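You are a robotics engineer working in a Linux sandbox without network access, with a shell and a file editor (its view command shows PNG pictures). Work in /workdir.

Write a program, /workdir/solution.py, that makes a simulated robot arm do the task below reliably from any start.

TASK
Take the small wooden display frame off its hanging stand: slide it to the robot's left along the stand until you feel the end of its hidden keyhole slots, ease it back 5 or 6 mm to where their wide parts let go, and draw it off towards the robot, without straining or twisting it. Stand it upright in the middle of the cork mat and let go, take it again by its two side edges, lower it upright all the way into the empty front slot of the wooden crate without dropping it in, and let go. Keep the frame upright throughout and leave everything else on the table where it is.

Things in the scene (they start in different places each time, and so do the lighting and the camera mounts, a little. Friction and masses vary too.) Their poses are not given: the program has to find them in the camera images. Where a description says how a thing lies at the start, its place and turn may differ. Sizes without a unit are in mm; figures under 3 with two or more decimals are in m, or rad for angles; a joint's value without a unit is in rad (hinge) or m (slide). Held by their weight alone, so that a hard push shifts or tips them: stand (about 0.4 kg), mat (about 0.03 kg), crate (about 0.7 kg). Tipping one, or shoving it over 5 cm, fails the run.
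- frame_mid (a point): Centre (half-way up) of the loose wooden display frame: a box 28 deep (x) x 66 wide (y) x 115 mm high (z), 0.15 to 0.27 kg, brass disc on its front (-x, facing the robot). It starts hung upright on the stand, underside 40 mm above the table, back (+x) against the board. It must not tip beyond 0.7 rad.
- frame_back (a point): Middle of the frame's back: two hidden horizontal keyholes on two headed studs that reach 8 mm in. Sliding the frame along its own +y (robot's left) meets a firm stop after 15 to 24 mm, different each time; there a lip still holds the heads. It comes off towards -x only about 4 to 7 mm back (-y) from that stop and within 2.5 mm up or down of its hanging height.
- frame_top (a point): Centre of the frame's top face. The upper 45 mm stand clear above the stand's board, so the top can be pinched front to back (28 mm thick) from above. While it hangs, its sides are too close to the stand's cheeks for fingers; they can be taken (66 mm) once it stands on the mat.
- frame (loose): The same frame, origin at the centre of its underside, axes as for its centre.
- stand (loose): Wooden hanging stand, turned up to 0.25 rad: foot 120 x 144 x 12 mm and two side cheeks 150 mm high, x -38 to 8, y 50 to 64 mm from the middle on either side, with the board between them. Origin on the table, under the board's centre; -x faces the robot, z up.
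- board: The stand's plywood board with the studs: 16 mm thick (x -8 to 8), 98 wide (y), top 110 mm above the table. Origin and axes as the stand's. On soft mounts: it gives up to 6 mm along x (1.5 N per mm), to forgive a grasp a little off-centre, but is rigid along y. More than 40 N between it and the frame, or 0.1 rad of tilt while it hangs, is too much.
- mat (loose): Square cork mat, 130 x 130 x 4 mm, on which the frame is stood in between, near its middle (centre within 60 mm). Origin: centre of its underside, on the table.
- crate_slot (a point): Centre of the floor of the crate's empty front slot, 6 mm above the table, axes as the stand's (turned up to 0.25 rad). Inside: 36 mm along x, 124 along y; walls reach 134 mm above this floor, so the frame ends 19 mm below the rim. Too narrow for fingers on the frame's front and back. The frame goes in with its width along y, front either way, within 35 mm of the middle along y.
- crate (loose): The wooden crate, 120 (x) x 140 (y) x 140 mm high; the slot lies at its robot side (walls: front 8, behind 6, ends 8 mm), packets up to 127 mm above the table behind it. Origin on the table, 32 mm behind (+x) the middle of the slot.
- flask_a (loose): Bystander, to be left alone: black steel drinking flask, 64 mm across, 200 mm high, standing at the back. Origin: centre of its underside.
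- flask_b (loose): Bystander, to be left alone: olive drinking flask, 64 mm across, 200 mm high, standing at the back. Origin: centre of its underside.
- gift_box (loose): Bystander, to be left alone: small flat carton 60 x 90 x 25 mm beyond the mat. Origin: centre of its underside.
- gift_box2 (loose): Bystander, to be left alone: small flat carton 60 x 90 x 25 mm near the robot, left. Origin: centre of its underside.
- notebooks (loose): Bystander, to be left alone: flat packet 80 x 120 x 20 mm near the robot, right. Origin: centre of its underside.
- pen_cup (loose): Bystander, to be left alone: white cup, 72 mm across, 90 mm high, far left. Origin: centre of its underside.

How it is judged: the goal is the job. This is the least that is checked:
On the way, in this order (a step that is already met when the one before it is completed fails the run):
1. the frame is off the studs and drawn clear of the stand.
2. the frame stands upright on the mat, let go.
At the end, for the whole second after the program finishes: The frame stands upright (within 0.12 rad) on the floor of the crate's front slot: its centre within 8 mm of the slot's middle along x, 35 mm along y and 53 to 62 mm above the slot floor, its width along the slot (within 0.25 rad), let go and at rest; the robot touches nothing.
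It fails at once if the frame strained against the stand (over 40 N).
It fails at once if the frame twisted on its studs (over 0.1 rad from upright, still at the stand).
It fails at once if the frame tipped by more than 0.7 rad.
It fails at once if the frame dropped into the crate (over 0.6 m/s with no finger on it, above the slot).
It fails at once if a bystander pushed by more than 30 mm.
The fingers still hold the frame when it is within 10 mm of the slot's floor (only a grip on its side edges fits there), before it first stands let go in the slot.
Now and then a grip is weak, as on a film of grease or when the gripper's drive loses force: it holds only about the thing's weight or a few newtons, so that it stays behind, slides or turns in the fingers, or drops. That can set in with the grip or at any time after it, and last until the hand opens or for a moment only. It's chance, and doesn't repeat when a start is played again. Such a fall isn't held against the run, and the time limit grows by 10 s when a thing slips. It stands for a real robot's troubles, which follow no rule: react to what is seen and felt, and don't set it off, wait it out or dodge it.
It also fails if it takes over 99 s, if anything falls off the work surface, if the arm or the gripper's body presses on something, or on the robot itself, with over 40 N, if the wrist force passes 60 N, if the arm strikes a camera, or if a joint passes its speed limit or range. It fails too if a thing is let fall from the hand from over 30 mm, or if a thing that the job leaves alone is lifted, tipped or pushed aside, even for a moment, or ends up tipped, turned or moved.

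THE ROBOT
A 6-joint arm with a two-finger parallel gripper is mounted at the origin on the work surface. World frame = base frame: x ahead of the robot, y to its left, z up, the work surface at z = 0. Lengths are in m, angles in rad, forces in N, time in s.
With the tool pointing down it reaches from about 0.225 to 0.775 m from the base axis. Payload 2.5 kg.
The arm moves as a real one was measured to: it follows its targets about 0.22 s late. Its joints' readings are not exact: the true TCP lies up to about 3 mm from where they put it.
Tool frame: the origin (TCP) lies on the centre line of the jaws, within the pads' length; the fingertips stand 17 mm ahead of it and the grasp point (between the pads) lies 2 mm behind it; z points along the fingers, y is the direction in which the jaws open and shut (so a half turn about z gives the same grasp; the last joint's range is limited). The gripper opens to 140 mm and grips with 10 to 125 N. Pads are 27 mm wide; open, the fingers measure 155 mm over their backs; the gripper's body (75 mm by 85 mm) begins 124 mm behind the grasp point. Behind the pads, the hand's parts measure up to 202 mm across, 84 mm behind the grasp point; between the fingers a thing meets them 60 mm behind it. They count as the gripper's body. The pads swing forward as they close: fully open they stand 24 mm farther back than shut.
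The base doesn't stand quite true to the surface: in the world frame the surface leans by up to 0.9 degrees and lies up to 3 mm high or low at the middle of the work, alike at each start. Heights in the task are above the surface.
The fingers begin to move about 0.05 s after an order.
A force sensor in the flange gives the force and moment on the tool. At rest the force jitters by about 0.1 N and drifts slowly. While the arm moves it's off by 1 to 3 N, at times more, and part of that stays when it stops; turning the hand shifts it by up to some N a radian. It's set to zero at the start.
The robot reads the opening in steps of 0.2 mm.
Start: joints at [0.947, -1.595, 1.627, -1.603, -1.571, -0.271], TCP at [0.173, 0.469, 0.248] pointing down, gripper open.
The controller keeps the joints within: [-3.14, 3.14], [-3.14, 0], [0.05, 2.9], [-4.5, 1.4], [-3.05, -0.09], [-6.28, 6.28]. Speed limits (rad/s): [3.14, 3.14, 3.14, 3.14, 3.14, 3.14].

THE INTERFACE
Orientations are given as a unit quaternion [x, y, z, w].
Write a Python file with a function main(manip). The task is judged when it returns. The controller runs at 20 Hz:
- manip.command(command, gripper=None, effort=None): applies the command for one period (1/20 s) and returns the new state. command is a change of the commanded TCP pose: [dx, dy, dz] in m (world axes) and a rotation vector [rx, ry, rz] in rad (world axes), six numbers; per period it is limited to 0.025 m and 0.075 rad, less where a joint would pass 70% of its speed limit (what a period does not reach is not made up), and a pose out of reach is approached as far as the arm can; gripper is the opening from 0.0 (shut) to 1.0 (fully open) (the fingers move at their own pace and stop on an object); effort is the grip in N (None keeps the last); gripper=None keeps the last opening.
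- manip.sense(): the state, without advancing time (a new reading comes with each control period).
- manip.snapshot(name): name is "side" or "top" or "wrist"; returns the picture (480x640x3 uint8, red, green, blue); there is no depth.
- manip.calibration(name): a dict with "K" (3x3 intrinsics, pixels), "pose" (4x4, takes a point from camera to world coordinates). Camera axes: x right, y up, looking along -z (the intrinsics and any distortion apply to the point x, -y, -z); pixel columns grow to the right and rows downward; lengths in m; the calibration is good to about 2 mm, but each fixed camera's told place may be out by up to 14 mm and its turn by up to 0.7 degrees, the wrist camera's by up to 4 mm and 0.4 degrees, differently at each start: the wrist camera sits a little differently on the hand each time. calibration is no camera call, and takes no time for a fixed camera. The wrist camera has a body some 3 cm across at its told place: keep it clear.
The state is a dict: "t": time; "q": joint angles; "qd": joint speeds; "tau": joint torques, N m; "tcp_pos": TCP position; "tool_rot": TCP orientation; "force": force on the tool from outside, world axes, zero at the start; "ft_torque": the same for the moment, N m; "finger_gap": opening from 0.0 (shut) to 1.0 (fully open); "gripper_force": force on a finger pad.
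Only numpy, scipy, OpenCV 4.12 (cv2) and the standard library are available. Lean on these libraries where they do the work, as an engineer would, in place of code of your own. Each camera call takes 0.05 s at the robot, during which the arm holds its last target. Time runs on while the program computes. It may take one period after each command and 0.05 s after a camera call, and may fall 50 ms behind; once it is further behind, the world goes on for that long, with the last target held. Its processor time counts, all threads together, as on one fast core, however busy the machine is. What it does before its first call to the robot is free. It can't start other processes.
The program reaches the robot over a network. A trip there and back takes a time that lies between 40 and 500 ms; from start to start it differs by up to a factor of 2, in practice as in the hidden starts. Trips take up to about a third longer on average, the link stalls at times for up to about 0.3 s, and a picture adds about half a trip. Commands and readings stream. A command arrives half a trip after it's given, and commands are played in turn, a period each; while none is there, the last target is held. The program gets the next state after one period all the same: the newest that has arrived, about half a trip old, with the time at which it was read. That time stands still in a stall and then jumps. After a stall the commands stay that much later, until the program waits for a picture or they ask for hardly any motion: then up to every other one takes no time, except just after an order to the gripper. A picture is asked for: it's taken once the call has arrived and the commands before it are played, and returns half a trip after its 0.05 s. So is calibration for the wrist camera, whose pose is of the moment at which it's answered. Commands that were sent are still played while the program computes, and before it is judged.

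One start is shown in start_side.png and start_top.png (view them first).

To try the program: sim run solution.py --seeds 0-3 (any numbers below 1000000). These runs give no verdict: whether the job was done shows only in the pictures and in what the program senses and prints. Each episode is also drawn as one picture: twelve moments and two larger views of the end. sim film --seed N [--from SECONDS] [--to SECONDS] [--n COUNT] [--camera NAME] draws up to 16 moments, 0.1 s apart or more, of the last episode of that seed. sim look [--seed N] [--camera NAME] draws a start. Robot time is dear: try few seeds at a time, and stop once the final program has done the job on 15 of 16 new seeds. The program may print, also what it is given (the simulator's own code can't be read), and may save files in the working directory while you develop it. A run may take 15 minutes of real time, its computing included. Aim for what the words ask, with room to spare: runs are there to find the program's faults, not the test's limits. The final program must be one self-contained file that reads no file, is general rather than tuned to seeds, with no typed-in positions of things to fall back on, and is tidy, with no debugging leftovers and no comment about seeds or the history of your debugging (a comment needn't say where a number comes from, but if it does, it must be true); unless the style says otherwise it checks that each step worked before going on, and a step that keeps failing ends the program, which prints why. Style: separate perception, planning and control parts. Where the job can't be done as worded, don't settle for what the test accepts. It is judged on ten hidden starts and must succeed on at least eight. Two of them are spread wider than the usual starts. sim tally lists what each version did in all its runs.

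View /workdir/start_side.png

View /workdir/start_top.png

```bash
cd /workdir; ls -la; sim --help; sim run --help; sim look --help; sim film --help; nproc; python3 -c "import sys,numpy,scipy,cv2;print(sys.version,numpy.__version__,scipy.__version__,cv2.__version__)"
```

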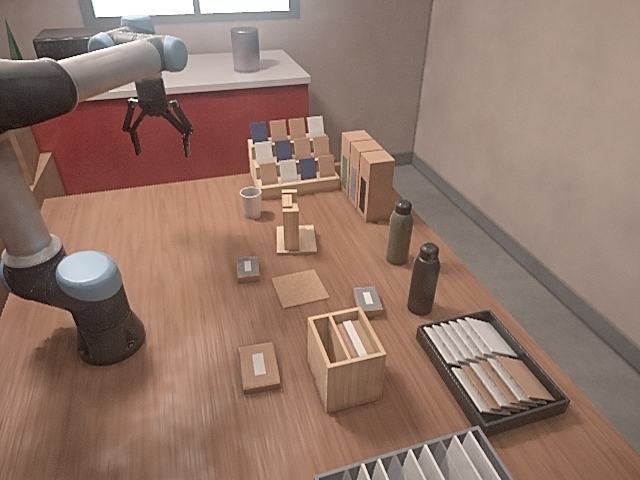

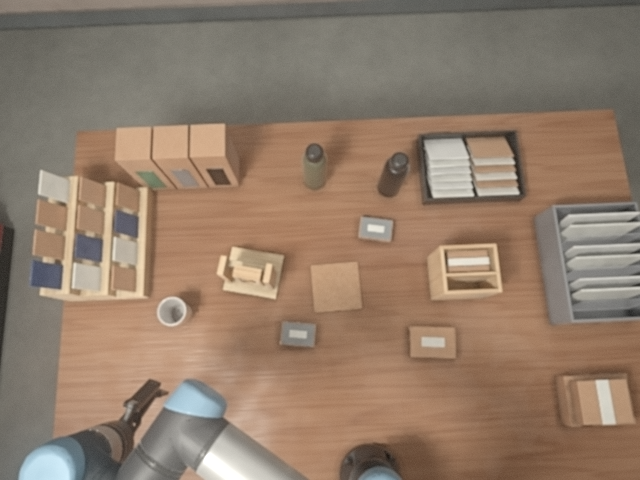

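```text
total 808
drwxr-xr-x  3 agent agent   4096 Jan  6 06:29 .
drwxr-xr-x 23 root  root    4096 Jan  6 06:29 ..
drwxr-xr-x  2 agent agent   4096 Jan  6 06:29 pics
-rw-r--r--  1 agent agent 437163 Jan  1  1970 start_side.png
-rw-r--r--  1 agent agent 374255 Jan  1  1970 start_top.png
usage: sim [-h] {run,look,film,tally} ...

positional arguments:
  {run,look,film,tally}

options:
  -h, --help            show this help message and exit
usage: sim run [-h] [--seeds SEEDS] [--film] program

positional arguments:
  program

options:
  -h, --help     show this help message and exit
  --seeds SEEDS
  --film
usage: sim look [-h] [--seed SEED] [--camera CAMERA]

options:
  -h, --help       show this help message and exit
  --seed SEED
  --camera CAMERA
usage: sim film [-h] [--seed SEED] [--from START] [--to STOP] [--n N]
                [--camera CAMERA]

options:
  -h, --help       show this help message and exit
  --seed SEED
  --from START
  --to STOP
  --n N
  --camera CAMERA
4
3.13.15 (main, Aug  5 2026, 12:25:43) [GCC 15.3.0] 2.3.5 1.16.1 4.12.0
```

```bash
cd /workdir; for s in 1 2 3 4 5 6; do sim look --seed $s --camera top; done; sim look --seed 1 --camera wrist; sim look --seed 1; ls -la . pics; sim tally
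```

```text
picture: /workdir/pics/look_1.png
picture: /workdir/pics/look_2.png
picture: /workdir/pics/look_3.png
picture: /workdir/pics/look_4.png
picture: /workdir/pics/look_5.png
picture: /workdir/pics/look_6.png
picture: /workdir/pics/look_7.png
picture: /workdir/pics/look_8.png
.:
total 808
drwxr-xr-x  3 agent agent   4096 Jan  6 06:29 .
drwxr-xr-x 23 root  root    4096 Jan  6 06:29 ..
drwxr-xr-x  2 agent agent   4096 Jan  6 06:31 pics
-rw-r--r--  1 agent agent 437163 Jan  1  1970 start_side.png
-rw-r--r--  1 agent agent 374255 Jan  1  1970 start_top.png

pics:
total 3148
drwxr-xr-x 2 agent agent   4096 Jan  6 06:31 .
drwxr-xr-x 3 agent agent   4096 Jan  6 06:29 ..
-rw-r--r-- 1 agent agent 377342 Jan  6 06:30 look_1.png
-rw-r--r-- 1 agent agent 384249 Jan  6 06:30 look_2.png
-rw-r--r-- 1 agent agent 380418 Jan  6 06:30 look_3.png
-rw-r--r-- 1 agent agent 386219 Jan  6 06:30 look_4.png
-rw-r--r-- 1 agent agent 386533 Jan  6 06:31 look_5.png
-rw-r--r-- 1 agent agent 379371 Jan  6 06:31 look_6.png
-rw-r--r-- 1 agent agent 447177 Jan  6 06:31 look_7.png
-rw-r--r-- 1 agent agent 457343 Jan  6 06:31 look_8.png
no runs yet
```

```bash
cd /workdir; python3 -c "
import cv2,numpy as np
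I=[cv2.imread(f'pics/look_{i}.png') for i in range(1,9)]
print([i.shape for i in I])
cv2.imwrite('m.png',np.vstack([np.hstack(I[0:3]),np.hstack(I[3:6])]))"
```

View /workdir/m.png

View /workdir/pics/look_7.png

```text
[(480, 640, 3), (480, 640, 3), (480, 640, 3), (480, 640, 3), (480, 640, 3), (480, 640, 3), (480, 640, 3), (480, 640, 3)]
```

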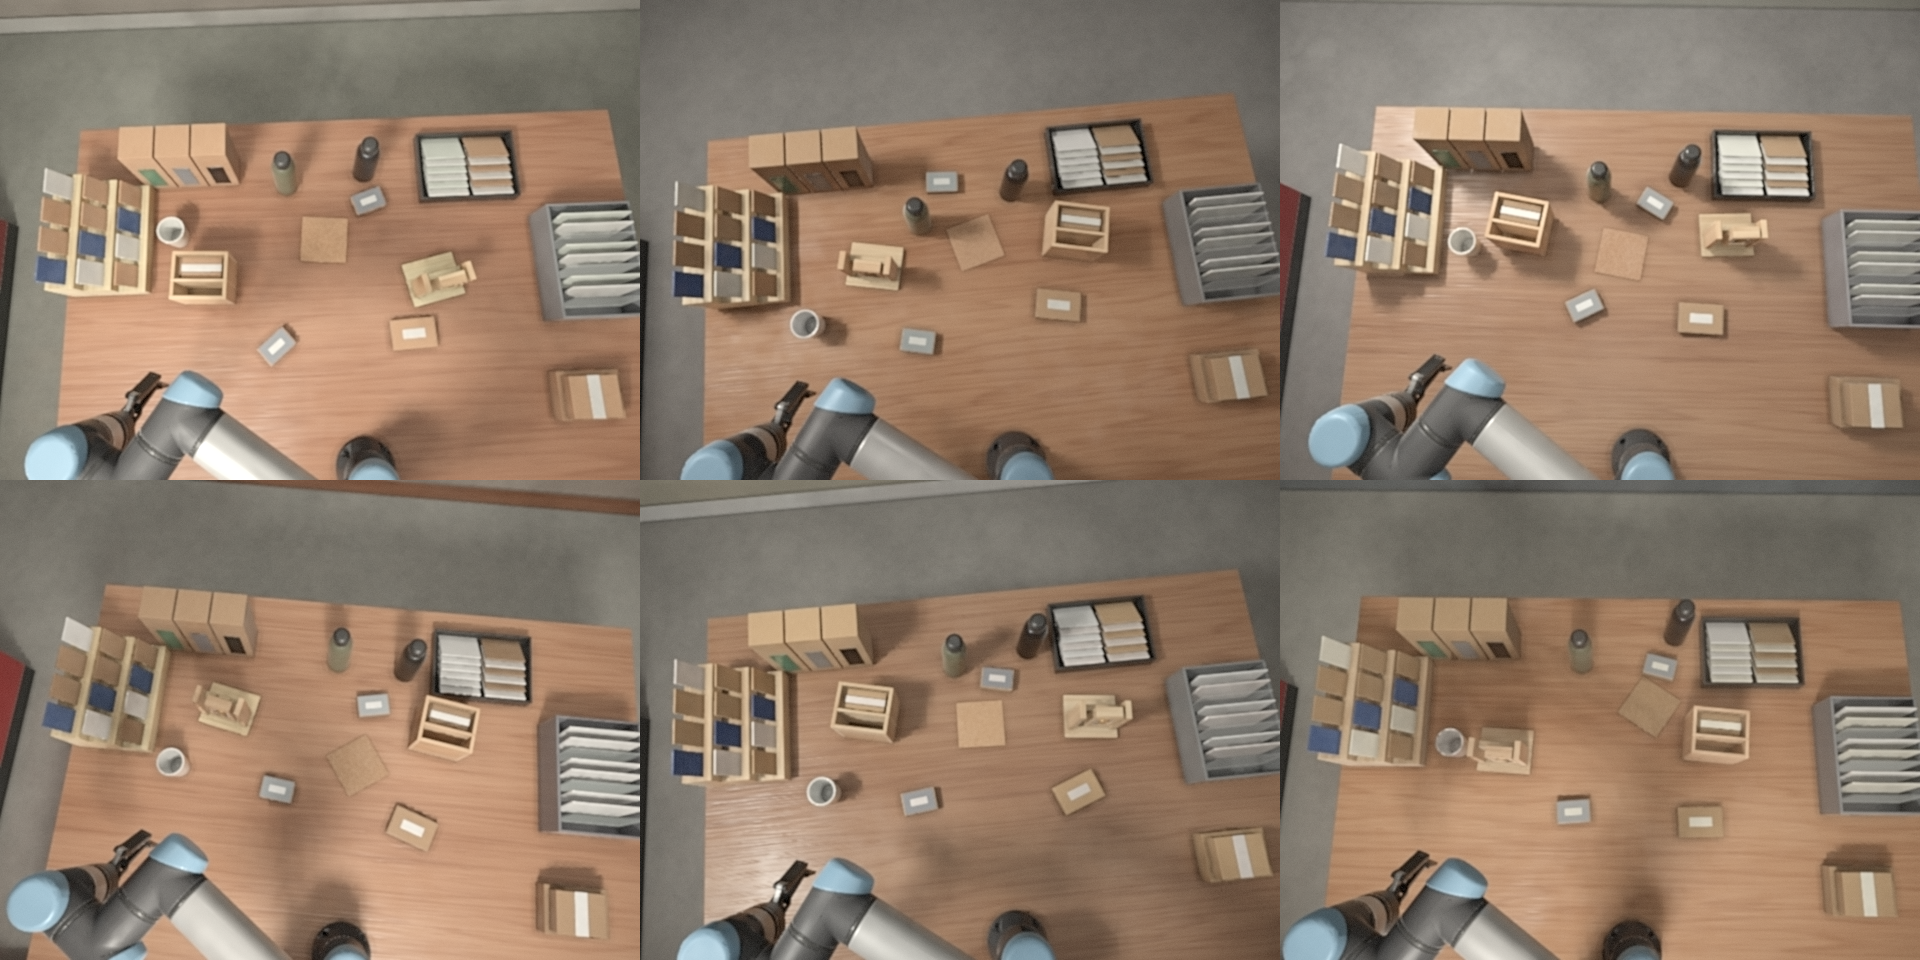

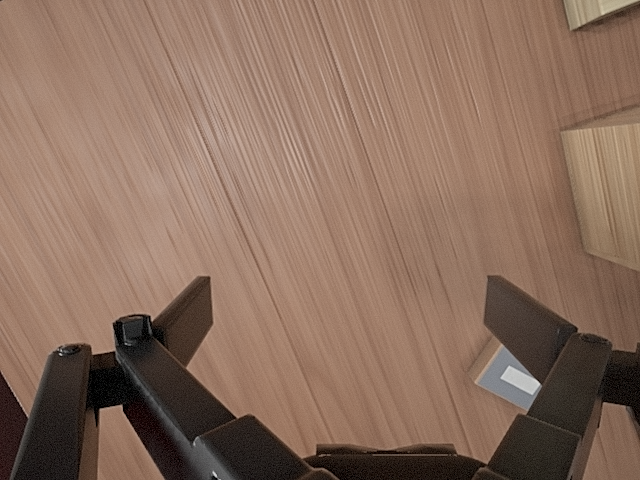

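```bash
cd /workdir; mkdir -p dev data; cat > dev/p0.py <<'E'
import numpy as np, cv2, pickle, time
from scipy.spatial.transform import Rotation as R
np.set_printoptions(precision=4,suppress=True)
def main(m):
    s=m.sense(); print(s)
    D={}
    for n in ('top','side','wrist'):
        c=m.calibration(n); print(n,c); im=m.snapshot(n); D[n]=(im,c); print(m.sense()['t'])
    T=np.eye(4);T[:3,:3]=R.from_quat(s['tool_rot']).as_matrix();T[:3,3]=s['tcp_pos']
    print(T); print(np.linalg.inv(T)@np.array(D['wrist'][1]['pose']))
    pickle.dump(D,open('/workdir/data/p0.pkl','wb'))
    print([a for a in dir(m) if not a.startswith('_')])
E
time sim run dev/p0.py --seeds 1; ls data
```

```text
seed 1: ran (1.88 s)
  peaks (forces smoothed over 0.04 s; joint_speed as a share of its limit): {'wrist_N': 0.02, 'joint_speed': 0.0}
  printed:
    {'t': 0.0, 'q': array([ 0.9467, -1.5945,  1.6272, -1.6035, -1.5708, -0.2713]), 'qd': array([-0.0003,  0.0002, -0.0011,  0.0003,  0.0003,  0.0001]), 'tau': array([ -0.0438, -22.1669, -23.7233,  -2.6609,   0.0144,   0.0074]), 'tcp_pos': array([0.1728, 0.4692, 0.2482]), 'tool_rot': array([0.8202, 0.572 , 0.    , 0.    ]), 'force': array([0., 0., 0.]), 'ft_torque': array([0.0065, 0.0044, 0.0025]), 'gripper_force': 0.0, 'finger_gap': 0.9997499999999999}
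    top {'K': array([[462.4403,   0.    , 317.2531],
           [  0.    , 462.4403, 244.7042],
           [  0.    ,   0.    ,   1.    ]]), 'pose': array([[-0.0391,  0.976 , -0.2144,  0.2972],
           [-0.9992, -0.0393,  0.0037,  0.1218],
           [-0.0049,  0.2144,  0.9767,  1.2754],
           [ 0.    ,  0.    ,  0.    ,  1.    ]])}
    0.125
    side {'K': array([[461.3241,   0.    , 323.2925],
           [  0.    , 461.3241, 235.0915],
           [  0.    ,   0.    ,   1.    ]]), 'pose': array([[ 0.9438,  0.2084, -0.2565,  0.2424],
           [-0.3296,  0.5382, -0.7757, -0.8692],
           [-0.0236,  0.8167,  0.5766,  0.826 ],
           [ 0.    ,  0.    ,  0.    ,  1.    ]])}
    0.3083
    wrist {'K': array([[408.7955,   0.    , 320.1568],
           [  0.    , 408.7955, 242.9899],
           [  0.    ,   0.    ,   1.    ]]), 'pose': array([[ 0.9383,  0.3375,  0.0755,  0.1825],
           [-0.3458,  0.9157,  0.2046,  0.5428],
           [-0.0001, -0.2181,  0.9759,  0.4554],
           [ 0.    ,  0.    ,  0.    ,  1.    ]])}
    0.5417
    [[ 0.3455  0.9384  0.      0.1728]
     [ 0.9384 -0.3455  0.      0.4692]
     [ 0.      0.     -1.      0.2482]
     [ 0.      0.      0.      1.    ]]
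    [[-0.0003  0.9759  0.2181  0.0724]
     [ 1.      0.0003  0.0001 -0.0163]
     [ 0.0001  0.2181 -0.9759 -0.2072]
     [ 0.      0.      0.      1.    ]]
    ['PlanningError', 'calibration', 'command', 'sense', 'snapshot']
1 run
p0.pkl

real	0m13.249s
user	0m0.048s
sys	0m0.000s
```

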